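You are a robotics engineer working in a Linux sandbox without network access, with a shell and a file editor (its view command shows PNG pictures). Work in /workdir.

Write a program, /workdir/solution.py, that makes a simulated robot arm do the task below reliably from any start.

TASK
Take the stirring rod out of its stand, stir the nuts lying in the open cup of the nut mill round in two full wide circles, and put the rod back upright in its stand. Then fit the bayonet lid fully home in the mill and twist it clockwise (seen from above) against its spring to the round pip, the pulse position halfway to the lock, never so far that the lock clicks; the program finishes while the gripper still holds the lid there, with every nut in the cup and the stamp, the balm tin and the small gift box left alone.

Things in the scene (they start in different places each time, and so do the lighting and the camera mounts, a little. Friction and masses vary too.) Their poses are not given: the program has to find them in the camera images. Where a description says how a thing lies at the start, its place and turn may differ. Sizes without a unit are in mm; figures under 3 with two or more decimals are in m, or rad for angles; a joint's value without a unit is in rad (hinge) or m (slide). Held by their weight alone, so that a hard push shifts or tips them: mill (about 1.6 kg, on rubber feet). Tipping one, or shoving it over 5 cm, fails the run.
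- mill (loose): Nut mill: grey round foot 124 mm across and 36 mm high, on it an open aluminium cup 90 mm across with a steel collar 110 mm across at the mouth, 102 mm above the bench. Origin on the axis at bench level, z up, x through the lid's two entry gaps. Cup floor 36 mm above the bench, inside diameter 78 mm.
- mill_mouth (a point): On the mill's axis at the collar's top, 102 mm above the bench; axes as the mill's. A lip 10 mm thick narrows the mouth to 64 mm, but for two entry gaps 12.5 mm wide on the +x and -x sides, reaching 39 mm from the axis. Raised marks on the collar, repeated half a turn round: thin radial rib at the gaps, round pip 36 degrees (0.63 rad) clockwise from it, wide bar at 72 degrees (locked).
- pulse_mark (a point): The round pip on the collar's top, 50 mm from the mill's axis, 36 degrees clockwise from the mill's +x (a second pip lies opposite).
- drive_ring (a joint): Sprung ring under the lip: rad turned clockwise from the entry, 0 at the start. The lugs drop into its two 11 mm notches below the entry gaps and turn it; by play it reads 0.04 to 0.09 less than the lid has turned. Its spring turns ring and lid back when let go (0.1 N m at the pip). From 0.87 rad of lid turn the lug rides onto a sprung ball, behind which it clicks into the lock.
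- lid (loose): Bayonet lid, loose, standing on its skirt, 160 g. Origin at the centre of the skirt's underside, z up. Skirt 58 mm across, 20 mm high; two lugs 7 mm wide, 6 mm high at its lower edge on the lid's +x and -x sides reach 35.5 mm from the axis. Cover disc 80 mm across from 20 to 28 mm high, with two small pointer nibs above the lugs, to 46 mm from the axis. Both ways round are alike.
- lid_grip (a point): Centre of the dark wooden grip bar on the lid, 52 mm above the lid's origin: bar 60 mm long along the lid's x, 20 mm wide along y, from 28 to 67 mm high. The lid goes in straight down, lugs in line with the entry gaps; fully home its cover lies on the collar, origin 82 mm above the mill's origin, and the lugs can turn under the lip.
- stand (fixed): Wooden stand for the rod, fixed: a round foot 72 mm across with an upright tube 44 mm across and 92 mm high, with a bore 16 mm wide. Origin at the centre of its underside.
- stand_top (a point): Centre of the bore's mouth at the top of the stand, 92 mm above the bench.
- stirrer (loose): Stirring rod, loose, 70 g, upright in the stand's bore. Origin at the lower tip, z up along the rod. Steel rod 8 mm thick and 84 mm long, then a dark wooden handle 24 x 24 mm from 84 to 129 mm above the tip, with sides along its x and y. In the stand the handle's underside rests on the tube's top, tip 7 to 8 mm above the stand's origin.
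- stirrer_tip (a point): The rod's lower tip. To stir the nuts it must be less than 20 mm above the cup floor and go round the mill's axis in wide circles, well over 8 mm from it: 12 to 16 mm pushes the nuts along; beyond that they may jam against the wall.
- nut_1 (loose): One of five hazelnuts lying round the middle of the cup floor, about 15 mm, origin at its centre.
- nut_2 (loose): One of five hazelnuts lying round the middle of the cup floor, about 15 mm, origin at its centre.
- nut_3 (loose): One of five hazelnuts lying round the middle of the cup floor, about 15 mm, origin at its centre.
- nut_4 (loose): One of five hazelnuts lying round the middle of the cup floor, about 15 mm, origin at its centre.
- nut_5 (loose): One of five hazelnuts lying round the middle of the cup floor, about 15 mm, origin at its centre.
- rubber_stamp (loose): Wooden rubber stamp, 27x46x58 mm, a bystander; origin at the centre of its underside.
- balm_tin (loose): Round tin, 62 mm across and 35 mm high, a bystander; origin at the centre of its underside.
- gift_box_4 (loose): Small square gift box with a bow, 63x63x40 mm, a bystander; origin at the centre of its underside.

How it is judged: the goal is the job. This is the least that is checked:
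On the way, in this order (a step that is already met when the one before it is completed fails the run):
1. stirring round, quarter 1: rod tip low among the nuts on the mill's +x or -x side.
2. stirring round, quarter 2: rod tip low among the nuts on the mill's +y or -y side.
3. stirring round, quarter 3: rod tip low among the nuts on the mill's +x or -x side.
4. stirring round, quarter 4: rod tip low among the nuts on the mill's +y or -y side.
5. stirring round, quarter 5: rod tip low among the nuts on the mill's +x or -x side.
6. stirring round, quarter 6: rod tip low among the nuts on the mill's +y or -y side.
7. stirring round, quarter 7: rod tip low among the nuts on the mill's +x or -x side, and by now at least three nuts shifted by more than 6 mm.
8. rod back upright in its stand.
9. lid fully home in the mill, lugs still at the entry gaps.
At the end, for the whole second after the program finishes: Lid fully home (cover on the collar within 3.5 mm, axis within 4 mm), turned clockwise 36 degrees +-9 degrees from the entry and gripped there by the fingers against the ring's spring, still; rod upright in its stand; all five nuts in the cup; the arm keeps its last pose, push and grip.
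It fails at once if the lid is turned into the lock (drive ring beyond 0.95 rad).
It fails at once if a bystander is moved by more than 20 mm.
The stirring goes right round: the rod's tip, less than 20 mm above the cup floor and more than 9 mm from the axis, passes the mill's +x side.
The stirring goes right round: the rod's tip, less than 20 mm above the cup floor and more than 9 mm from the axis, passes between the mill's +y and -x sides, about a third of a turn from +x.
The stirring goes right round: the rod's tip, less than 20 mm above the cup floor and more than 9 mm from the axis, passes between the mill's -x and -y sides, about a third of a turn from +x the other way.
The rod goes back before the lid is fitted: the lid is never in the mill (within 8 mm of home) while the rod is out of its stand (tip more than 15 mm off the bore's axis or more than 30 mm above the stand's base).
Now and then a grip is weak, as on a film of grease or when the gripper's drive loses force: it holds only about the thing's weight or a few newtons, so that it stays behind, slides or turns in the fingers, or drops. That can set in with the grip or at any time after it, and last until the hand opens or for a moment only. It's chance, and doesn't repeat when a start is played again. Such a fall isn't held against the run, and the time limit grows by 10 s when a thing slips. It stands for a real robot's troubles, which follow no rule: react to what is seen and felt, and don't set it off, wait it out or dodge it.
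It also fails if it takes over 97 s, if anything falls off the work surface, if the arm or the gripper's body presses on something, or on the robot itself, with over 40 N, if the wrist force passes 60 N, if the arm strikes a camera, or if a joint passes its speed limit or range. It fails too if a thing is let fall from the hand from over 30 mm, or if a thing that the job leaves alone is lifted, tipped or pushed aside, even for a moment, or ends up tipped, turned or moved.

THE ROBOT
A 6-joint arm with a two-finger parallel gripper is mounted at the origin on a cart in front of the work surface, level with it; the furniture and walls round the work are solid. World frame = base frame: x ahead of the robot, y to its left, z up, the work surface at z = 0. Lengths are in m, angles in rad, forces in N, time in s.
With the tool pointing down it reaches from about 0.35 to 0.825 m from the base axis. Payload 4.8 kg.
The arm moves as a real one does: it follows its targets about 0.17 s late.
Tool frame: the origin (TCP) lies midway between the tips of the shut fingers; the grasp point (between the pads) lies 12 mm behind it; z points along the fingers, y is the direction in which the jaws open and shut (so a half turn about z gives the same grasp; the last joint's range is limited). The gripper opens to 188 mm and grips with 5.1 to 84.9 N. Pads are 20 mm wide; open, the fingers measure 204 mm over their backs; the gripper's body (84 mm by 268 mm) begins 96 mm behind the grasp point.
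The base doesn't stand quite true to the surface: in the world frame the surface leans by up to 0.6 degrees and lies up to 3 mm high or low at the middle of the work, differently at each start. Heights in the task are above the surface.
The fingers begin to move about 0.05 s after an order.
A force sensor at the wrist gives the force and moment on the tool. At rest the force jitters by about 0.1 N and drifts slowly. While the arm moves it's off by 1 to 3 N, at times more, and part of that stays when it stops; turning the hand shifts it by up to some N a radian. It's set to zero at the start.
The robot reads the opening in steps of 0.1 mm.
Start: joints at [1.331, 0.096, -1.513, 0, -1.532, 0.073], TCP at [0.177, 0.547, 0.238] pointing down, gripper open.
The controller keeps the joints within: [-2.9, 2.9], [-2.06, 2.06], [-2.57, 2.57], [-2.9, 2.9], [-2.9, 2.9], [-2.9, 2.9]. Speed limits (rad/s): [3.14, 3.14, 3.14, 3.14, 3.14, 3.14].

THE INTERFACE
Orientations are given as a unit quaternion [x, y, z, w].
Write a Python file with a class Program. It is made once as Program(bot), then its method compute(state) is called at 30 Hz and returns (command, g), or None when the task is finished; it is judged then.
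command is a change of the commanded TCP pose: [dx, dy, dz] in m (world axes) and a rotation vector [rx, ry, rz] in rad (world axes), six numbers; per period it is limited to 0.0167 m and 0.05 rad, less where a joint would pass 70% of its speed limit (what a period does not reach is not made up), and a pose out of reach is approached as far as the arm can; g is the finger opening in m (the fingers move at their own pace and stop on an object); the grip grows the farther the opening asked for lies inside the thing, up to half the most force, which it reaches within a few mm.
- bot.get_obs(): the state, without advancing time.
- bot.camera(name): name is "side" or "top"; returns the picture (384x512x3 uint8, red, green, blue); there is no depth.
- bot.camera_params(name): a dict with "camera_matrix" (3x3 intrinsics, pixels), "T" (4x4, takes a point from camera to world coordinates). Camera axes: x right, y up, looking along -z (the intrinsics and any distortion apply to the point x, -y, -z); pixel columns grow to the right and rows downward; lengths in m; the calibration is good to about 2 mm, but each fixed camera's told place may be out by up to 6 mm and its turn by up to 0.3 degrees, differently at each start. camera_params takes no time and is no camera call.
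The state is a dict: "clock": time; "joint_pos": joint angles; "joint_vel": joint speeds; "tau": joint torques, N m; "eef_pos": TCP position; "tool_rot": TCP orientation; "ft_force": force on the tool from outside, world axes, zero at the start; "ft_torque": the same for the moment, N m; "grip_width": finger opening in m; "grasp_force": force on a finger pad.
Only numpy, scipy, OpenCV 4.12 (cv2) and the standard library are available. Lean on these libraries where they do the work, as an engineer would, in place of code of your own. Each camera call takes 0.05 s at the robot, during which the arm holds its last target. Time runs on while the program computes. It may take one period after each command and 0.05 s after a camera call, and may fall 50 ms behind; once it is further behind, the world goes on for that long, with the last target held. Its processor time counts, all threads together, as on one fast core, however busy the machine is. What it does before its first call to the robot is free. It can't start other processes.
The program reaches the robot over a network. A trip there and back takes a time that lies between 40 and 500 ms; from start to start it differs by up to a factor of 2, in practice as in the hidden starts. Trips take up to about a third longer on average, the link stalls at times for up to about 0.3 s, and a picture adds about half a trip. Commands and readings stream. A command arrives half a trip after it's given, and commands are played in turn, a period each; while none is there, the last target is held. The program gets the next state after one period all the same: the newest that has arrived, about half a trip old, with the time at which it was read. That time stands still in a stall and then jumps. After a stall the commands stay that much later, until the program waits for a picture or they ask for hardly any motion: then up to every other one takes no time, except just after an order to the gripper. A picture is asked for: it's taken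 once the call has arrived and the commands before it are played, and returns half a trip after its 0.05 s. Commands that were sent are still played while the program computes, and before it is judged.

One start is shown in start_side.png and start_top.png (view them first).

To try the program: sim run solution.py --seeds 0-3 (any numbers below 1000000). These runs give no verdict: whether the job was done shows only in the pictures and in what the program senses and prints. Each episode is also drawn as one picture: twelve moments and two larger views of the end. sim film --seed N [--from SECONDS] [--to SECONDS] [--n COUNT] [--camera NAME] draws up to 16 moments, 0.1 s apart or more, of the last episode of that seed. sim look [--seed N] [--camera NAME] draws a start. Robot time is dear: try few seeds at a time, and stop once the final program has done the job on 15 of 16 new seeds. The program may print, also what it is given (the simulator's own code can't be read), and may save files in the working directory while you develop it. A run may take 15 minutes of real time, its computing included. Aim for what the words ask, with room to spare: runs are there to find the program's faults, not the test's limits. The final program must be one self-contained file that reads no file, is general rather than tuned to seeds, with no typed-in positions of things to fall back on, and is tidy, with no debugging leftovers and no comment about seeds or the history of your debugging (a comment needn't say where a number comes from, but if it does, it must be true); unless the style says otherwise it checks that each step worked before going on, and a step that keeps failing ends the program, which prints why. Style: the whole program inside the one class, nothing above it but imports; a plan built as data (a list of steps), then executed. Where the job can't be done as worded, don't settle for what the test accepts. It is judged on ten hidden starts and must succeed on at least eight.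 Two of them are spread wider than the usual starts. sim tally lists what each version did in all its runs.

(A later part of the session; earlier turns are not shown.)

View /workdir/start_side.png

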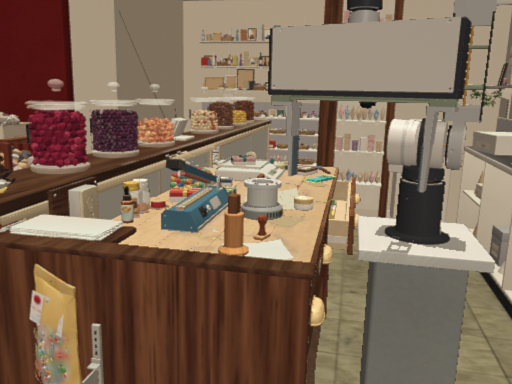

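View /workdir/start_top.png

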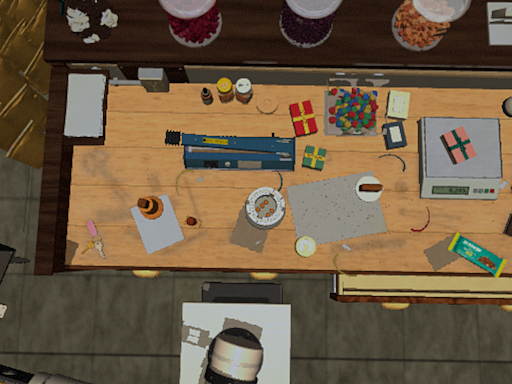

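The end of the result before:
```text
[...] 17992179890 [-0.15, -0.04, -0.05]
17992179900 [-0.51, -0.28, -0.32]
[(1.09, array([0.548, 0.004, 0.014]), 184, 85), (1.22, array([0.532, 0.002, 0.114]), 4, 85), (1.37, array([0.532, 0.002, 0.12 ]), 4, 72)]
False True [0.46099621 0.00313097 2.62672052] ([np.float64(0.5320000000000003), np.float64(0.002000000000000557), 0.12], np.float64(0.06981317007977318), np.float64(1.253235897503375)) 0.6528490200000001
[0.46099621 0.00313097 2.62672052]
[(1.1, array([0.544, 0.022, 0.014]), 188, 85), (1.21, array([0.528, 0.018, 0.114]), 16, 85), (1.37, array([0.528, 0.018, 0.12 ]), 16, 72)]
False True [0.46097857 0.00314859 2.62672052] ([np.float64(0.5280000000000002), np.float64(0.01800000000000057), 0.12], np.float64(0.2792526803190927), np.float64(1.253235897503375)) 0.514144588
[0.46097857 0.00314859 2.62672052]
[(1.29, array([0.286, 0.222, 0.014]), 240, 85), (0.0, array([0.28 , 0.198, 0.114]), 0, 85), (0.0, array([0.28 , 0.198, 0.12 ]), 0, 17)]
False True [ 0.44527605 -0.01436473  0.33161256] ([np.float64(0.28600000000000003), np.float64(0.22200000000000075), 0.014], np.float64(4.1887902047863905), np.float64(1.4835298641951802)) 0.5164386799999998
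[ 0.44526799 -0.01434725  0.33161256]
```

```bash
cd /workdir && wc solution.py && sed -n 1,420p solution.py
```

```bash
cd /workdir && sed -n 421,1100p solution.py
```

```text
  865  5094 44517 solution.py
import cv2
import numpy as np
from scipy.optimize import minimize
from scipy.spatial.transform import Rotation


class Program:
    """Stirs the nuts in the mill, puts the rod back, fits the lid and holds it at the pip.

    The top camera finds the things. Its mount is only roughly known, so the fingers then feel
    where the mill and the stand really are, and that corrects what the camera says of the rest.
    Every step is a generator that yields one command per period and raises Setback if it fails.
    """

    # Each entry: the step, and the step to go back to if it fails.
    PLAN = [
        ("survey", "survey"),
        ("gauge_mill", "gauge_mill"),
        ("gauge_stand", "gauge_stand"),
        ("take_rod", "take_rod"),
        ("stir", "take_rod"),
        ("return_rod", "take_rod"),
        ("confirm_stirring", "take_rod"),
        ("take_lid", "take_lid"),
        ("fit_lid", "take_lid"),
        ("twist_lid", "take_lid"),
    ]
    TRIES = 3

    # The robot
    RATE = 30
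    START_TCP, START_YAW = (0.177, 0.547, 0.238), 1.258
    PARK = (0.30, 0.46, 0.24)           # hand out of the camera's way, on either side
    SENSOR_ARM = 0.24                   # from the force sensor to the finger tips
    TRAVEL_Z = 0.22                     # height of the empty hand in transit
    CARRY_Z = 0.15                      # height of a carried thing's lowest point
    DODGE = np.radians(20)              # tilt that takes the gripper's body past an obstacle
    UP = np.array([0.0, 0.0, 1.0])

    # The things
    COLLAR_TOP, CUP_FLOOR, LID_HOME = 0.102, 0.036, 0.082
    COLLAR_SPAN, TUBE_SPAN = 0.1076, 0.0433     # finger openings when shut on them
    STAND_TOP, HANDLE_TOP = 0.092, 0.137
    SHAFT, SHAFT_RADIUS, HANDLE_MIDDLE, HANDLE_WIDTH = 0.084, 0.004, 0.1065, 0.024
    COVER_TOP, BAR_TOP, BAR_LENGTH, BAR_WIDTH = 0.028, 0.067, 0.060, 0.020
    LEVER_TOP = 0.19
    PIP = np.radians(36)
    STIR_RADIUS, STIR_HEIGHT, STIR_TURNS = 0.016, 0.005, 2.7

    # The part of the bench that is searched, and the grid laid over it
    AREA, CELL = ((0.22, 0.80), (-0.62, 0.60)), 0.002

    class Setback(Exception):
        """A step did not work."""

    def __init__(self, bot):
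        self.bot = bot
        self.aim = np.array(self.START_TCP)
        self.aim_yaw, self.aim_tilt = self.START_YAW, 0.0
        self.opening = 0.14
        self.held = None                # width of the thing in the hand
        self.stirred = False
        self.rod_astray = self.lid_astray = False
        # Errors of the camera's place (3) and turn (3), and the bench's height and lean (3)
        self.error = np.zeros(9)
        self.error_cov = np.diag(np.square([0.004] * 3 + [0.003] * 3 + [0.002, 0.006, 0.006]))
        self.commands = self.execute()

    def compute(self, state):
        self.state = state
        self.pos = np.array(state["eef_pos"])
        self.force = np.array(state["ft_force"])
        self.torque = np.array(state["ft_torque"])
        self.width = state["grip_width"]
        self.squeeze = state["grasp_force"]
        command = next(self.commands, None)
        return None if command is None else (command, self.opening)

    def execute(self):
        names = [name for name, _ in self.PLAN]
        failures = dict.fromkeys(names, 0)
        index = 0
        while index < len(self.PLAN):
            name, back_to = self.PLAN[index]
            try:
                yield from getattr(self, name)()
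                index += 1
            except self.Setback as why:
                failures[name] += 1
                print(f"{self.state['clock']:.1f} s, {name}: {why}")
                if failures[name] >= self.TRIES:
                    print(f"Stopping: {name} keeps failing.")
                    return
                index = names.index(back_to)
        print("Done: the lid is held at the pip.")

    # ------------------------------------------------------------------ steps

    def survey(self):
        """Find the mill, the stand and the lid."""
        yield from self.wait(0.03)
        view = self.first_view = self.last_view = self.look()
        self.bench_tone = np.median(self.sample(view, self.grid(0)), axis=(0, 1))
        self.seen_mill = self.find_mill(view)
        self.seen_stand, self.handle_yaw = self.find_stand(view)
        self.seen_lid, self.lid_base = self.find_lid(view, [0.0])
        self.obstacles = self.find_obstacles(view)

    def gauge_mill(self):
        """Feel the collar's height and centre."""
        seen = [*self.seen_mill[:2], self.COLLAR_TOP]
        top = self.corrected(seen)
        yaw = self.nearest(self.seen_mill[2], np.pi / 4, np.pi / 2)
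        yield from self.travel(top + 0.010 * self.UP, yaw, opening=0.066)
        top = yield from self.feel_top(seen, top)
        yield from self.release(0.140)
        top = yield from self.feel_sides(seen, top, 0.006, [yaw, yaw - np.pi / 2], self.COLLAR_SPAN)
        self.mill = top - self.COLLAR_TOP * self.UP

    def gauge_stand(self):
        """Feel the tube's centre and height, ending with the jaws square to the rod's handle."""
        seen = [*self.seen_stand[:2], self.STAND_TOP]
        top = self.corrected(seen)
        yaw = self.nearest(self.handle_yaw, self.bearing(seen), np.pi / 2)
        self.handle_yaw = yaw - np.copysign(np.pi / 2, yaw)
        yaws, tilt = [yaw, self.handle_yaw], 0.0
        if np.any(np.abs(self.obstacles - complex(*seen[:2])) < 0.155):     # no room to turn
            self.handle_yaw, tilt = self.rod_grasp()
            yaws = [self.handle_yaw]
        yield from self.travel(top - 0.007 * self.UP, yaws[0], tilt, opening=0.060)
        top = yield from self.feel_sides(seen, top, 0.007, yaws, self.TUBE_SPAN)
        yield from self.move(top + (0.010 + self.pad_drop()) * self.UP)
        yield from self.wait_until(lambda: self.pos[2] > self.aim[2] - 0.003)
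        yield from self.release(0.032)
        self.bore = yield from self.feel_top(seen, top)

    def take_rod(self):
        """Grip the rod in its stand, first bringing it back there if it has gone astray."""
        if self.rod_astray:
            yield from self.recover_rod()
        if self.stirred:
            return
        yaw, tilt = self.rod_grasp()
        spot = self.bore + (0.006 + self.pad_drop(tilt)) * self.UP
        if np.linalg.norm(self.aim - spot) > 0.02 or abs(yaw - self.aim_yaw) > 0.1:
            yield from self.travel(spot, yaw, tilt, opening=0.044)
        yield from self.move(spot, yaw, tilt)
        self.rod_astray = True
        hand = yield from self.grip(self.HANDLE_WIDTH)
        pivot = np.array([*self.bore[:2], hand[2] + 0.015])
        self.note_rod_grip(pivot - hand, pivot[2] - self.bore[2] + self.SHAFT, lean=0.0)

    def stir(self):
        """Take the rod's tip round among the nuts, and check the path it really took."""
        if self.stirred:
            return
        floor = self.mill + self.CUP_FLOOR * self.UP - self.tip_offset()
        touches = []
        for entry in self.gaps_between_nuts(self.last_view):
            spot = floor + [*entry, 0]
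            if touches:
                yield from self.move([*self.aim[:2], touches[-1] + 0.015])
                yield from self.move([*spot[:2], self.aim[2]])
            else:
                yield from self.travel(spot + 0.045 * self.UP, height=self.rod_carry_height())
            touches.append((yield from self.touch_down(spot, beyond=0.012, lead=0.006)))
            if touches[-1] < floor[2] + 0.005:
                break
        # An early touch in every gap means that the rod has slid down in the fingers.
        centre = np.array([*floor[:2], min(touches) + self.STIR_HEIGHT])
        yield from self.lift_off()
        start = complex(*(self.aim - centre)[:2])
        path = []
        for turns in np.arange(0, self.STIR_TURNS, 1 / 70):
            radius = np.interp(turns, [0, 0.25], [abs(start), self.STIR_RADIUS])
            at = radius * np.exp(1j * (np.angle(start) + 2 * np.pi * turns))
            yield self.step(centre + [at.real, at.imag, 0])
            path.append(self.pos - centre)
        yield from self.move(centre + 0.005 * self.UP, speed=0.08)
        yield from self.move([*centre[:2], self.rod_carry_height()], speed=0.3)
        yield from self.wait_until(lambda: self.pos[2] > self.aim[2] - 0.03)
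        x, y, z = np.array(path).T
        good = (np.hypot(x, y) > 0.011) & (z < 0.008)
        swept = np.diff(np.unwrap(np.arctan2(y, x)))[good[1:]].sum()
        if swept < 4 * np.pi:
            raise self.Setback("the rod did not make two wide circles")
        self.stirred = True

    def return_rod(self):
        if self.held:
            yield from self.stow_rod(trusted=True)
        if not self.stirred:
            raise self.Setback("the rod had turned in the fingers and may have stirred off centre")

    def confirm_stirring(self):
        """With the hand over the lid, see that the rod is in its stand and the nuts have moved."""
        yaw, tilt, size, _ = self.lid_grasp()
        yield from self.travel([*self.seen_lid[:2], self.TRAVEL_Z], yaw, tilt, opening=size + 0.018)
        view = self.last_view = self.look()
        self.rod_astray = not self.rod_in_stand(view)
        if self.rod_astray:
            raise self.Setback("the rod is not in its stand")
        nuts = self.find_nuts(view)
        unmoved = sum(np.any(np.abs(nuts - nut) < 0.006) for nut in self.find_nuts(self.first_view))
        if unmoved > 2:
            self.stirred = False
            raise self.Setback("too few nuts have moved")

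    def take_lid(self):
        """Grip the lid by its bar, first looking for it again if it has gone astray."""
        if self.lid_astray:
            if self.held:
                yield from self.put_lid_down()
            view = yield from self.look_again(side=self.bore[1])
            self.seen_lid, self.lid_base = self.find_lid(view, [0.0, self.LID_HOME, self.COLLAR_TOP])
        cover = self.corrected([*self.seen_lid[:2], self.lid_base + self.COVER_TOP])
        yaw, tilt, size, self.entry_yaw = self.lid_grasp()
        self.opening = size + 0.018
        clear = (0.006 + self.pad_drop(tilt)) * self.UP
        if self.lid_astray:
            yield from self.travel(cover + clear + (0.024 if self.lid_base else 0.006) * self.UP, yaw, tilt)
            cover[2] = (yield from self.touch_down(cover, beyond=0.025)) - self.pad_drop()
            yield from self.lift_off()
            yield from self.move(cover + clear)
        else:
            yield from self.travel(cover + clear, yaw, tilt)
        self.lid_astray = True
        hand = yield from self.grip(size)
        self.lid_depth = hand[2] - cover[2] + self.COVER_TOP
        away = complex(*self.seen_lid[:2]) - self.obstacles
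        if np.any(np.abs(away) < 0.065):    # come out from under the obstacle on the way up
            away = away[np.abs(away).argmin()]
            away *= 0.075 / abs(away) - 1
            yield from self.move(self.aim + 0.065 * self.UP, speed=0.3)
            yield from self.move(self.aim + [away.real, away.imag, 0.010])

    def fit_lid(self):
        """Lower the lid into the mill; if it stops short, try a little to each side."""
        home_z = self.mill[2] + self.LID_HOME
        x, y = self.heading(self.entry_yaw), self.heading(self.entry_yaw + np.pi / 2)
        for attempt, shift in enumerate([0 * x, 0.003 * x, -0.003 * x, 0.0025 * y, -0.0025 * y]):
            spot = self.mill + shift + (self.LID_HOME + self.lid_depth) * self.UP
            if attempt == 0:
                yield from self.travel(spot + 0.055 * self.UP, self.entry_yaw,
                                       height=self.CARRY_Z + self.lid_depth)
            else:
                yield from self.move([*self.aim[:2], spot[2] + 0.028])
                yield from self.move(spot + 0.028 * self.UP)
            z = yield from self.touch_down(spot, beyond=0.014, lead=0.006)
            base_z = z - self.lid_depth
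            if attempt == 0 and abs(base_z - home_z) > 0.003:
                base_z = yield from self.regrip_lid()
            if base_z < home_z + 0.003:
                self.home = np.array([*self.pos[:2], base_z])
                return
        raise self.Setback("the lid does not go home")

    def twist_lid(self):
        """Turn to the pip and check that the fingers hold the lid there against the spring."""
        for _ in range(self.TRIES):
            if self.squeeze < 35:
                yield from self.regrip_lid()
            hold = self.home + (self.lid_depth + 0.0015) * self.UP
            yield from self.move(hold)
            yield from self.settle()
            rest, width = self.torque[2], self.width
            for command in self.move(hold, self.entry_yaw - self.PIP, turn=0.7):
                yield command
                if self.torque[2] - rest > 0.45:
                    break
            yield from self.settle()
            yield from self.wait(0.3)
            x = Rotation.from_quat(self.state["tool_rot"]).apply([1, 0, 0])
            turned = self.nearest(self.entry_yaw - np.arctan2(x[1], x[0]), 0, 2 * np.pi)
            if (abs(turned - self.PIP) < 0.05 and 0.03 < self.torque[2] - rest < 0.45
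                    and self.squeeze > 35 and self.width < width + 0.0007):
                return
            yield from self.move(hold, self.entry_yaw, turn=0.7)
            yield from self.settle()
            yield from self.regrip_lid()
        raise self.Setback("the lid does not stay at the pip")

    # ------------------------------------------------------------------ handling the rod

    def rod_grasp(self):
        """The hand's yaw and tilt on the rod in its stand."""
        yaws = [self.handle_yaw, self.nearest(self.handle_yaw + np.pi / 2, 0, np.pi)]
        which, tilt = self.clear_grasp(self.seen_stand, yaws)
        return yaws[which], tilt

    def note_rod_grip(self, pivot, length, lean):
        """Record the gripped point of the rod's axis (from the TCP), how far the tip lies
        beyond it, and the tilt of the hand that sets the rod upright."""
        self.rod_pivot = self.attitude(self.aim_yaw, self.aim_tilt).inv().apply(pivot)
        self.rod_length = length
        self.rod_yaw, self.rod_tilt = self.aim_yaw, self.aim_tilt - lean

    def tip_offset(self):
        """From the TCP to the tip of the rod held upright."""
        pivot = self.attitude(self.rod_yaw, self.rod_tilt).apply(self.rod_pivot)
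        return pivot - self.rod_length * self.UP

    def rod_carry_height(self):
        return self.CARRY_Z - self.tip_offset()[2]

    def stow_rod(self, trusted):
        """Put the held rod into the stand; if its lie in the fingers is in doubt, feel that."""
        for _ in range(self.TRIES):
            if not trusted:
                yield from self.straighten_rod()
            seat = self.bore - self.SHAFT * self.UP - self.tip_offset()
            above = seat + (self.SHAFT + (0.030 if trusted else 0.015)) * self.UP
            yield from self.travel(above, self.rod_yaw, self.rod_tilt, self.rod_carry_height())
            short = (yield from self.touch_down(seat, beyond=0.014, lead=0.010)) - seat[2]
            if short < (0.015 if trusted else 0.045):
                break
            if trusted and short > 0.045:
                self.stirred = False
            trusted = False
        else:
            raise self.Setback("the rod does not go into the bore")
        if short < -0.003:              # the finger tips rest on the tube
            yield from self.lift_off()
        yield from self.release(0.042)
        self.rod_astray = False
        self.handle_yaw = self.nearest(self.rod_yaw + np.pi / 2, 0, np.pi)
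        yield from self.move([*self.aim[:2], self.TRAVEL_Z], speed=0.3)

    def straighten_rod(self):
        """Touch the tube's side with the shaft, and tilt the hand by the lean that this shows."""
        way = self.heading(self.rod_yaw)
        upright = self.bore - 0.012 * self.UP - self.tip_offset()
        upright -= way * (self.TUBE_SPAN / 2 + self.SHAFT_RADIUS)
        yield from self.travel(upright - 0.028 * way, self.rod_yaw, self.rod_tilt,
                               self.rod_carry_height())
        yield from self.settle()
        forces = []
        while len(forces) < 5 or (np.median(forces, axis=0) - self.force) @ way < 1.5:
            if (self.aim - upright) @ way > 0.035:
                raise self.Setback("the rod's shaft was not felt at the stand")
            forces.append(self.force)
            yield self.step(self.aim + 0.0006 * way)
        lean = np.arcsin((upright - self.pos) @ way / self.rod_length)
        yield from self.move(self.pos - 0.008 * way)
        self.rod_tilt += lean

    def recover_rod(self):
        """Bring the rod back to its stand from the hand, the cup or the bench."""
        if self.held:
            yield from self.stow_rod(trusted=False)
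            return
        view = yield from self.look_again(side=-self.bore[1])
        if self.rod_in_stand(view):
            _, self.handle_yaw = self.find_stand(view, self.seen_stand)
            self.handle_yaw = self.nearest(self.handle_yaw, 0, np.pi / 2)
            self.rod_astray = False
            return
        seen, direction, lean = self.find_fallen_rod(view)
        middle = self.corrected(seen)
        yaw = self.nearest(direction, self.bearing(middle), np.pi)
        lean *= np.cos(direction - yaw)
        spot = middle - 0.009 * self.UP
        yield from self.travel(spot + 0.025 * self.UP, yaw, 0.0, opening=0.046)
        if (yield from self.descend(spot, spot[2])) is not None:
            yield from self.lift_off()
        hand = yield from self.grip(self.HANDLE_WIDTH)
        across = self.heading(yaw + np.pi / 2)
        pivot = middle - hand
        self.note_rod_grip(pivot - across * (pivot @ across), self.HANDLE_MIDDLE, lean)
        if seen[2] > self.COLLAR_TOP:   # draw the tip out from under the lip
            axis = np.sin(lean) * self.heading(yaw) + np.cos(lean) * self.UP
            yield from self.move(self.aim + 0.020 * axis + 0.002 * self.UP, speed=0.06)
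        # The tilted hand is to lean away from the middle of the bench, where there is room.
        self.rod_yaw = self.bearing(self.bore) + np.copysign(np.pi / 2, self.bore[1] * self.rod_tilt)
        yield from self.stow_rod(trusted=False)

    # ------------------------------------------------------------------ handling the lid

    def lid_grasp(self):
        """The hand's yaw and tilt on the lid, the width gripped, and the yaw at the entry gaps.
        The bar is taken by its ends if there is no room to take it by its sides."""
        turns = np.array([0, np.pi / 2]) + self.error[5]
        yaws = self.nearest(self.seen_lid[2] + turns, self.bearing(self.seen_lid), np.pi)
        which, tilt = (0, 0.0) if self.lid_base else self.clear_grasp(self.seen_lid, yaws)
        ahead = self.bearing(self.mill)
        wish = np.clip(yaws[which], ahead - 0.3, ahead + 0.8)   # leaves the last joint room to twist
        entry_yaw = self.nearest(self.seen_mill[2] + turns[which], wish, np.pi)
        return yaws[which], tilt, (self.BAR_WIDTH, self.BAR_LENGTH)[which], entry_yaw

    def regrip_lid(self):
        """Grip the resting lid afresh, feeling for its cover; returns the height of its base."""
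        size = self.held
        yield from self.release(size + 0.006)
        yield from self.lift_off()
        cover_z = (yield from self.touch_down(self.aim, beyond=0.05)) - self.pad_drop()
        yield from self.lift_off()
        hand = yield from self.grip(size)
        self.lid_depth = hand[2] - cover_z + self.COVER_TOP
        return cover_z - self.COVER_TOP

    def put_lid_down(self):
        """Set the held lid down where it first stood."""
        self.seen_lid, self.lid_base = self.find_lid(self.first_view, [0.0])
        spot = self.corrected([*self.seen_lid[:2], 0]) + self.lid_depth * self.UP
        yaw = self.lid_grasp()[0]
        yield from self.travel(spot + 0.035 * self.UP, yaw, height=self.CARRY_Z + self.lid_depth)
        yield from self.touch_down(spot, beyond=0.014, lead=0.006)
        yield from self.release(self.held + 0.012)

    # ------------------------------------------------------------------ feeling

    def feel_top(self, seen, top):
        """Correct the height of a thing's top centre by touching it with the finger tips."""
        z = (yield from self.touch_down(top, beyond=0.009)) - self.pad_drop()
        self.learn(seen, self.UP, z)
        yield from self.lift_off()
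        return np.array([*top[:2], z])

    def feel_sides(self, seen, top, depth, yaws, span):
        """Correct the place of a round thing's top centre by touching its side at each yaw."""
```

```text
        wide = self.opening
        for yaw in yaws:
            yield from self.move(top - depth * self.UP, yaw)
            axis = self.heading(yaw + np.pi / 2)
            along = yield from self.feel_centre(axis, span)
            self.opening = wide
            self.learn(seen, axis, along)
            top = top + axis * (along - top @ axis)
        yield from self.wait_until(lambda: self.squeeze < 0.1 and self.width > self.opening - 0.008)
        return top

    def feel_centre(self, axis, span):
        """Close the jaws until a pad touches; returns the thing's centre along the jaws' axis."""
        yield from self.settle()
        moments = []
        for _ in range(4 * self.RATE):
            moments.append(self.torque @ np.cross(axis, self.UP))
            push = (moments[-1] - np.median(moments)) / self.SENSOR_ARM
            gap = max(self.width - span, 0) / 2
            if gap < 0.0003 or (self.squeeze > 0.1 and abs(push) > 0.3):
                return self.pos @ axis + np.sign(push) * gap
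            self.opening = max(self.opening - 0.0007, span)
            yield self.step(self.aim)
        raise self.Setback("the fingers did not find the thing's sides")

    def descend(self, over, lowest, lead=0.005):
        """Go down over a spot; returns the height of first contact, or None at the lowest height.
        The target never leads the arm by more than lead, which bounds the force at any delay."""
        yield from self.wait_until(lambda: np.linalg.norm(self.pos - self.aim) < 0.005)
        forces = [self.force[2]]
        trim = self.aim[:2] - over[:2]
        for _ in range(12 * self.RATE):
            z = self.pos[2]
            if self.force[2] - np.median(forces) > 4:
                yield self.step([*self.aim[:2], z + 0.001])
                return z
            if z < lowest + 0.001:
                yield self.step([*self.aim[:2], lowest])
                return None
            forces.append(self.force[2])
            trim = np.clip(trim + 0.04 * (over[:2] - self.pos[:2]), -0.002, 0.002)
            target = np.clip(max(z - lead, lowest - 0.003), self.aim[2] - 0.0012, self.aim[2])
            yield self.step([*(over[:2] + trim), target])
        raise self.Setback("the arm does not follow")

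    def touch_down(self, spot, beyond, lead=0.005):
        z = yield from self.descend(spot, spot[2] - beyond, lead)
        if z is None:
            raise self.Setback("nothing was felt where it was expected")
        return z

    def lift_off(self):
        """Come clear of a touched surface; the joints' friction needs a wide step for that."""
        z = self.pos[2]
        yield self.step([*self.aim[:2], z + 0.009])
        yield from self.wait_until(lambda: self.pos[2] > z + 0.001)
        yield self.step([*self.aim[:2], z + 0.006])

    def grip(self, size):
        """Close on a thing of the given size; returns where the TCP was when it took hold."""
        yield from self.settle()
        self.opening = size - 0.008
        yield from self.wait_until(lambda: self.width < size + 0.0015, seconds=1.5)
        yield from self.wait(0.1)
        hand = self.pos
        yield from self.wait(0.1)
        if abs(self.width - size) > 0.003:
            yield from self.release(size + 0.018)
            raise self.Setback("the fingers did not close squarely on the thing")
        self.held = size
        return hand

    def release(self, opening):
        self.held = None
        self.opening = opening
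        yield from self.wait_until(lambda: abs(self.width - opening) < 0.002)

    # ------------------------------------------------------------------ moving

    @staticmethod
    def attitude(yaw, tilt):
        """The hand pointing down, its body leant by tilt towards the heading yaw."""
        return Rotation.from_euler("xyz", [np.pi, tilt, yaw])

    @staticmethod
    def heading(yaw):
        return np.array([np.cos(yaw), np.sin(yaw), 0.0])

    @staticmethod
    def bearing(point):
        return np.arctan2(point[1], point[0])

    @staticmethod
    def nearest(angle, to, period):
        """The angle, give or take whole periods, that lies nearest to another."""
        return to + (angle - to + period / 2) % period - period / 2

    def pad_drop(self, tilt=None):
        """How far the pads' corners hang below the TCP at a tilt (the present one if none)."""
        return 0.010 * abs(np.sin(self.aim_tilt if tilt is None else tilt))

    def clear_grasp(self, centre, yaws):
        """Which of the yaws, at what tilt, keeps the gripper's body away from the obstacles.
        An upright hand and the first yaw are preferred."""
        options = [(which, tilt) for tilt in (0.0, self.DODGE, -self.DODGE) for which in range(len(yaws))]

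        def clearance(option):
            which, tilt = option
            local = (self.obstacles - complex(*centre[:2])) * np.exp(-1j * yaws[which])
            middle, half = 0.15 * np.sin(tilt), 0.042 + 0.032 * abs(np.sin(tilt))
            gaps = np.maximum(np.abs(local.real - middle) - half, np.abs(local.imag) - 0.134)
            return gaps.min(initial=0.018)

        return max(options, key=clearance)

    def step(self, pos, yaw=None, tilt=None):
        """The command that takes the target to a pose; also watches over the held thing."""
        if self.held and self.width < self.held - 0.005:
            self.held = None
            raise self.Setback("the thing slipped out of the fingers")
        before = self.attitude(self.aim_yaw, self.aim_tilt)
        if yaw is not None:
            self.aim_yaw, self.aim_tilt = yaw, tilt
        spin = (self.attitude(self.aim_yaw, self.aim_tilt) * before.inv()).as_rotvec()
        shift, self.aim = pos - self.aim, np.array(pos)
        return np.r_[shift, spin]

    def wait(self, seconds):
        for _ in range(round(seconds * self.RATE)):
            yield self.step(self.aim)

    def wait_until(self, condition, seconds=2.0):
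        for _ in range(round(seconds * self.RATE)):
            if condition():
                return
            yield self.step(self.aim)

    def settle(self):
        yield from self.wait(0.2)
        yield from self.wait_until(lambda: np.abs(self.state["joint_vel"]).max() < 0.025
                                   and np.linalg.norm(self.pos - self.aim) < 0.0045)

    def move(self, goal, yaw=None, tilt=None, bend=None, speed=0.45, turn=1.4):
        """Move smoothly to a pose, straight or along a curve drawn towards the point bend."""
        start, goal = self.aim, np.array(goal)
        bend = (start + goal) / 2 if bend is None else np.array(bend)
        u = np.linspace(0, 1, 61)[:, None]
        path = (1 - u) ** 2 * start + 2 * u * (1 - u) * bend + u ** 2 * goal
        marks = np.r_[0, np.cumsum(np.linalg.norm(np.diff(path, axis=0), axis=1) + 1e-9)]
        yaw0, tilt0 = self.aim_yaw, self.aim_tilt
        spin = 0 if yaw is None else yaw - yaw0
        nod = 0 if tilt is None else tilt - tilt0
        swing = self.bearing(goal) - self.bearing(start)
        last_joint = abs(spin - swing) + 0.2 * abs(swing)
        seconds = 1.5 * max(marks[-1] / speed, np.hypot(spin, nod) / turn, abs(nod) / 0.9,
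                            last_joint / 1.9, np.sqrt(marks[-1] / 0.45))
        for t in np.linspace(0, 1, int(seconds * self.RATE) + 2)[1:]:
            share = t * t * (3 - 2 * t)
            pos = np.array([np.interp(share * marks[-1], marks, column) for column in path.T])
            yield self.step(pos, yaw0 + share * spin, tilt0 + share * nod)

    def travel(self, goal, yaw=None, tilt=None, height=TRAVEL_Z, opening=None):
        """Go up, across and down, setting the fingers on the way across.
        A load, which hangs low, keeps to the front of the bench."""
        if self.aim[2] < height - 0.001:
            yield from self.move([*self.aim[:2], height], speed=0.3)
        self.opening = opening or self.opening
        over = [*goal[:2], height]
        bend = [min(self.aim[0], goal[0]), max(self.aim[1], goal[1], key=abs), height] if self.held else None
        steep = tilt is not None and max(abs(self.aim_tilt), abs(tilt)) > 2 * self.DODGE
        if steep and abs(yaw - self.aim_yaw) > 0.01:    # turn and cross with the hand upright
            yield from self.move(self.aim, tilt=0.0)
            yield from self.move(over, yaw, bend=bend)
            bend = None
        yield from self.move(over, yaw, tilt, bend)
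        yield from self.move(goal, speed=0.25)

    # ------------------------------------------------------------------ the camera's error

    def error_jacobian(self, seen):
        """How a point seen at a known height above the bench shifts with each of the errors."""
        ray = np.array(seen) - self.first_view[1]["T"][:3, 3]
        camera = np.c_[np.eye(3), np.cross(np.eye(3), ray).T, np.zeros((3, 3))]
        bench = np.r_[np.zeros(6), 1, seen[0] - np.mean(self.AREA[0]), seen[1]]
        return camera + np.outer(ray / ray[2], bench - camera[2])

    def corrected(self, seen):
        return np.array(seen) + self.error_jacobian(seen) @ self.error

    def learn(self, seen, axis, along):
        """Kalman update of the errors from one felt coordinate of a seen point."""
        row = axis @ self.error_jacobian(seen)
        gain = self.error_cov @ row / (row @ self.error_cov @ row + 0.0007 ** 2)
        self.error = self.error + gain * (along - axis @ self.corrected(seen))
        self.error_cov = self.error_cov - np.outer(gain, row @ self.error_cov)

    # ------------------------------------------------------------------ seeing

    def look(self):
        """A view: the logarithm of the top picture, and the camera's parameters."""
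        picture = self.bot.camera("top").astype(np.float32)
        return np.log(picture + 10), self.bot.camera_params("top")

    def look_again(self, side):
        """Take the hand aside and look; follow the mill if it has been knocked."""
        park = np.array(self.PARK) * [1, np.sign(side), 1]
        yield from self.travel(park, self.bearing(park), 0.0, height=park[2])
        yield from self.settle()
        view = self.last_view = self.look()
        try:
            pose = self.find_mill(view)
        except self.Setback:            # covered by the fallen thing
            return view
        shift = pose[:2] - self.seen_mill[:2]
        if 0.0025 < np.linalg.norm(shift) < 0.05:
            self.mill[:2] += shift
            self.seen_mill = pose
        return view

    def find_mill(self, view):
        """The mill's x, y and yaw, from the collar's two rims and the dark marks on it."""
        tone = self.tones(view, self.grid(self.COLLAR_TOP))
        steel = self.greyness(tone) * (tone[..., 1] > -0.3)
        score = (self.roundness(tone, 0.055) * self.roundness(tone, 0.032)
                 * self.ring_mean(steel, 0.035, 0.052))
        rims = np.vstack([self.circle(0.055, self.COLLAR_TOP, 96), self.circle(0.032, self.COLLAR_TOP, 48)])
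        pose = self.fit(view, rims, self.best_spot(score, 0.2, "mill"), 0.003, [0])
        yaws = np.radians(np.arange(0, 360, 0.5))
        poses = np.c_[np.tile(pose[:2], (len(yaws), 1)), yaws]

        def match(radii, marks):
            points = self.place(np.array(radii), self.COLLAR_TOP, poses)
            light = np.exp(self.sample(view, points)).mean(axis=(1, 2))
            pattern = sum(np.exp(-(self.nearest(yaws - at, 0, np.pi) / size) ** 2) for at, size in marks)
            return np.fft.irfft(np.fft.rfft(-light) * np.conj(np.fft.rfft(pattern)))

        marks = match([0.048, 0.050, 0.052], [(0, 0.05), (-self.PIP, 0.06), (-2 * self.PIP, 0.09)])
        gaps = match([0.0345, 0.036, 0.037], [(0, 0.15)])
        pose[2] = yaws[np.argmax(marks + 0.3 * gaps)]
        return pose

    def find_stand(self, view, pose=None):
        """The stand's pose (unless given), and the yaw of the rod's handle in it."""
        if pose is None:
            foot, tube, handle = (self.tones(view, self.grid(z))
                                  for z in (0.010, self.STAND_TOP, self.HANDLE_TOP))
            score = (self.roundness(foot, 0.036) * self.roundness(tube, 0.022)
                     * self.ring_mean(self.darkwood(handle), 0, 0.010)
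                     * self.ring_mean(1 - self.greyness(foot), 0, 0.033))
            rims = np.vstack([self.circle(0.036, 0.010, 72), self.circle(0.022, self.STAND_TOP, 48)])
            pose = self.fit(view, rims, self.best_spot(score, 0.1, "stand"), 0.003, [0])
        top = self.rectangle(self.HANDLE_WIDTH, self.HANDLE_WIDTH, self.HANDLE_TOP)
        return pose, self.fit(view, top, pose, 0.003, np.arange(0, np.pi / 2, 0.08))[2]

    def find_lid(self, view, bases):
        """The upright lid's x, y and yaw, and on which of the given heights it stands."""
        x, y, _ = np.moveaxis(self.grid(0), -1, 0)
        on_mill = np.hypot(x - self.seen_mill[0], y - self.seen_mill[1]) < 0.06
        scores = []
        for base in bases:
            cover, bar = (self.tones(view, self.grid(base + z)) for z in (self.COVER_TOP, self.BAR_TOP))
            scores.append(self.roundness(cover, 0.040) * self.ring_mean(self.greyness(cover), 0.028, 0.037)
                          * self.ring_mean(self.darkwood(bar), 0, 0.008) * (on_mill == (base > 0)))
        best = np.argmax([score.max() for score in scores])
        base = bases[best]
        spot = self.best_spot(scores[best], 0.33 if self.lid_astray else 0.15, "upright lid")
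        disc = self.circle(0.040, base + self.COVER_TOP, 72)
        bar = self.rectangle(self.BAR_LENGTH, self.BAR_WIDTH, base + self.BAR_TOP)
        pose = self.fit(view, disc, spot, 0.003, [0])
        return self.fit(view, np.vstack([disc, bar]), pose, 0.001, np.arange(0, np.pi, 0.05)), base

    def rod_in_stand(self, view):
        """An empty stand shows its dark bore inside an unbroken lighter ring."""
        circle = np.exp(2j * np.pi * np.arange(24) / 24)
        bore, ring = (self.sample(view, self.place(radius * circle, self.STAND_TOP, self.seen_stand))[0, :, 0]
                      for radius in (0.003, 0.0135))
        return ring.min() - bore.mean() < 0.35

    def find_fallen_rod(self, view):
        """The middle of the handle, the heading from tip to handle, and the lean from upright."""
        change = np.abs(view[0] - self.first_view[0]).max(axis=-1)
        now, before = view[0] - self.bench_tone, self.first_view[0] - self.bench_tone
        wood = self.darkwood(now) * (now[..., 0] - now[..., 1] > 0.15) * (before[..., 0] - before[..., 1] < 0.12)
        wood, change = (np.float32(wood), view[1]), (np.minimum(change / 0.25, 1), view[1])
        along, across = np.meshgrid(np.arange(-0.028, 0.029, 0.004), np.arange(-0.016, 0.017, 0.004))
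        along, across = along.ravel(), across.ravel()
        inside = (np.abs(along) < 0.022) & (np.abs(across) < 0.010)
        outside = (np.abs(along) > 0.026) | (np.abs(across) > 0.014)
        shaft = np.arange(-self.HANDLE_MIDDLE + 0.004, -0.028, 0.003)
        line = np.arange(-0.006, 0.007, 0.002)
        found = []
        for rest, z, odds in (("bench", 0.014, 1.0), ("collar", 0.114, 0.9), ("cup", 0.120, 1.05)):
            blobs = self.ring_mean(self.sample(wood, self.grid(z)), 0, 0.016)
            x, y = self.best_spot(blobs, 0.35, "rod")
            poses = np.stack(np.meshgrid(x + line, y + line, np.radians(np.arange(0, 360, 4))), axis=-1)
            poses = poses.reshape(-1, 3)
            # The handle's place from the mill's axis: real along the rod, imaginary across it
            out = (poses[:, :2] - self.seen_mill[:2]) @ [1, 1j] * np.exp(-1j * poses[:, 2])
            lean = np.full(len(poses), np.radians(85))
            if rest == "bench":
                possible = np.minimum(np.abs(out - 0.050), np.abs(out - 0.100)) > 0.055
            elif rest == "collar":
                possible = np.abs(out - 0.030) < 0.050
            else:                       # the tip lies at the far wall
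                reach = out.real + np.sqrt(np.maximum(0.035 ** 2 - out.imag ** 2, 0))
                lean = np.arcsin(np.clip(reach / self.HANDLE_MIDDLE, 0.3, 0.95))
                possible = (np.abs(out.imag) < 0.028) & (out.real > 0.012) & (out.real < 0.075)
            sin, cos = np.sin(lean)[:, None], np.cos(lean)[:, None]
            handle = self.sample(wood, self.place(along * (sin + 0.53 * cos) + 1j * across, z, poses))
            steel = self.sample(change, self.place(shaft * sin, z + shaft * cos, poses))
            score = handle[:, inside].mean(axis=1) - handle[:, outside].mean(axis=1) + 0.5 * steel.mean(axis=1)
            score *= odds * possible
            best = score.argmax()
            found.append((score[best], [*poses[best, :2], z], poses[best, 2], lean[best]))
        score, middle, direction, lean = max(found)
        if score < 0.6:
            raise self.Setback("the rod does not lie where it can be gripped")
        return middle, direction, lean

    def find_nuts(self, view):
        """The nuts that show through the mouth, as x + iy from the mill's axis."""
        offsets = self.offsets(0.036)
        points = self.place(offsets.ravel(), self.CUP_FLOOR + 0.008, [*self.seen_mill[:2], 0])
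        tone = self.tones(view, points).reshape(*offsets.shape, 3)
        orange = (tone[..., 0] - tone[..., 2] > -0.05) & (np.abs(offsets) < 0.038)
        score = cv2.GaussianBlur(self.ring_mean(orange, 0, 0.006), (0, 0), 1)
        nuts = []
        while score.max() > 0.3 and len(nuts) < 5:
            nuts.append(offsets.flat[score.argmax()])
            score *= np.abs(offsets - nuts[-1]) > 0.012
        return np.array(nuts)

    def gaps_between_nuts(self, view):
        """Two spots on the cup's floor, from its centre, that are well clear of nuts."""
        spots = self.offsets(0.013).ravel()
        spots = spots[np.abs(spots) < 0.013]
        room = np.abs(spots[:, None] - self.find_nuts(view)).min(axis=1, initial=0.03)
        first = spots[room.argmax()]
        second = spots[(room * (np.abs(spots - first) > 0.010)).argmax()]
        return [(spot.real, spot.imag) for spot in (first, second)]

    def find_obstacles(self, view):
        """Places (x + iy) under the raised end of the bag sealer's lever, which stands as high as
        the gripper's body works: its black knob, and the blue arm that leads off from it."""
        points = self.grid(self.LEVER_TOP)
        places = points[..., :2] @ [1, 1j]
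        red, _, blue = np.moveaxis(self.tones(view, points), -1, 0)
        blackness = self.ring_mean(np.minimum(-red, -2 * blue) * (blue > red + 0.05), 0, 0.015)
        sealer = (blue - red > 0.7 * np.percentile(blue - red, 99)) & (red < -0.4)
        sticks_out = (np.minimum(self.ring_mean(sealer, 0.030, 0.050), 0.05)
                      * np.minimum(self.ring_mean(blue - red < 0.2, 0.026, 0.036), 0.6))
        behind_mill = (places.real > self.seen_mill[0] + 0.05) & (places.real < self.AREA[0][1] - 0.07)
        knob = places.flat[np.argmax(blackness * sticks_out * behind_mill)]
        arm = np.sum((places - knob) * (np.abs(np.abs(places - knob) - 0.03) < 0.006) * sealer)
        along, across = np.meshgrid(np.arange(-0.020, 0.071, 0.005), np.arange(-0.020, 0.021, 0.005))
        return knob + (along + 1j * across).ravel() * np.exp(1j * np.angle(arm))

    # ------------------------------------------------------------------ picture tools

    @staticmethod
    def sample(view, points):
        """The view's values at world points, given as rows x columns x 3."""
        image, camera = view
        local = (points - camera["T"][:3, 3]) @ camera["T"][:3, :3] * [1, -1, -1]
        pixels = (local / local[..., 2:]) @ camera["camera_matrix"][:2].T
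        return cv2.remap(image, pixels.astype(np.float32), None, cv2.INTER_LINEAR,
                         borderMode=cv2.BORDER_REPLICATE)

    def tones(self, view, points):
        """Colours relative to the bench's, which takes out the lighting."""
        return self.sample(view, points) - self.bench_tone

    @staticmethod
    def greyness(tone):
        return np.clip((tone[..., 2] - tone[..., 0]) / 0.3, 0, 1)

    @staticmethod
    def darkwood(tone):
        return np.clip(-tone[..., 1] / 0.6, 0, 1) * np.clip((tone[..., 0] - tone[..., 1]) / 0.1, 0, 1)

    def grid(self, z):
        x, y = np.meshgrid(*(np.arange(*ends, self.CELL) for ends in self.AREA), indexing="ij")
        return np.stack([x, y, np.full_like(x, z)], axis=-1)

    def offsets(self, radius):
        """A square of grid cells round the origin, as complex numbers x + iy."""
        cells = int(radius / self.CELL) + 2
        line = np.arange(-cells, cells + 1) * self.CELL
        return line[:, None] + 1j * line[None, :]

    def ring_mean(self, field, inner, outer):
        radius = np.abs(self.offsets(outer))
        ring = (radius >= inner) & (radius <= outer)
        return cv2.filter2D(field.astype(np.float32), -1, ring / ring.sum())

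    def roundness(self, tone, radius):
        """For each grid cell, how well the edges round it follow a circle of this radius."""
        gx, gy = cv2.Sobel(tone, -1, 0, 1, scale=1 / 8), cv2.Sobel(tone, -1, 1, 0, scale=1 / 8)
        energy = (gx * gx + gy * gy).sum(axis=-1) + 0.03 ** 2
        offsets = self.offsets(radius + self.CELL)
        ring = np.exp(-((np.abs(offsets) - radius) / self.CELL) ** 2)
        ring = ring / ring.sum() * np.exp(2j * np.angle(offsets))
        return np.maximum(cv2.filter2D((gx * gx - gy * gy).sum(axis=-1) / energy, -1, ring.real)
                          + cv2.filter2D(2 * (gx * gy).sum(axis=-1) / energy, -1, ring.imag), 0)

    def best_spot(self, score, least, name):
        if score.max() < least:
            raise self.Setback(f"no {name} is to be seen")
        return self.grid(0).reshape(-1, 3)[score.argmax(), :2]

    @staticmethod
    def circle(radius, z, count):
        """An outline: rows of point (x + iy), normal (x + iy) and height."""
        normals = np.exp(2j * np.pi * np.arange(count) / count)
        return np.stack([radius * normals, normals, np.full(count, z)], axis=-1)

    @staticmethod
    def rectangle(length, width, z):
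        sides = ((1, length, width), (1j, width, length), (-1, length, width), (-1j, width, length))
        return np.array([(normal * (depth + 1j * along) / 2, normal, z) for normal, depth, side in sides
                         for along in np.arange(0.006 - side, side - 0.005, 0.004)])

    @staticmethod
    def place(flat, z, poses):
        """World points of flat points (x + iy) at height z, a row for each pose (x, y, yaw)."""
        x, y, yaw = np.atleast_2d(poses).T[..., None]
        world = x + 1j * y + flat * np.exp(1j * yaw)
        return np.stack([world.real, world.imag, np.broadcast_to(z, world.shape)], axis=-1)

    def fit(self, view, outline, near, reach, yaws):
        """The pose near a spot at which the colour changes most across an outline."""
        points, normals, z = outline.T

        def contrast(poses):
            outer, inner = (np.exp(self.sample(view, self.place(points + gap * normals, z.real, poses)) / 2)
                            for gap in (0.0017, -0.0017))
            return np.sqrt(np.linalg.norm(outer - inner, axis=-1)).mean(axis=1)

        line = np.arange(-reach, reach + 1e-6, 0.001)
        poses = np.stack(np.meshgrid(near[0] + line, near[1] + line, yaws), axis=-1).reshape(-1, 3)
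        start, unit = poses[contrast(poses).argmax()], np.array([0.001, 0.001, 0.03])
        options = dict(initial_simplex=np.vstack([np.zeros(3), np.eye(3)]), xatol=0.03, fatol=1e-3)
        best = minimize(lambda u: -contrast(start + u * unit)[0], np.zeros(3),
                        method="Nelder-Mead", options=options)
        return start + best.x * unit
```

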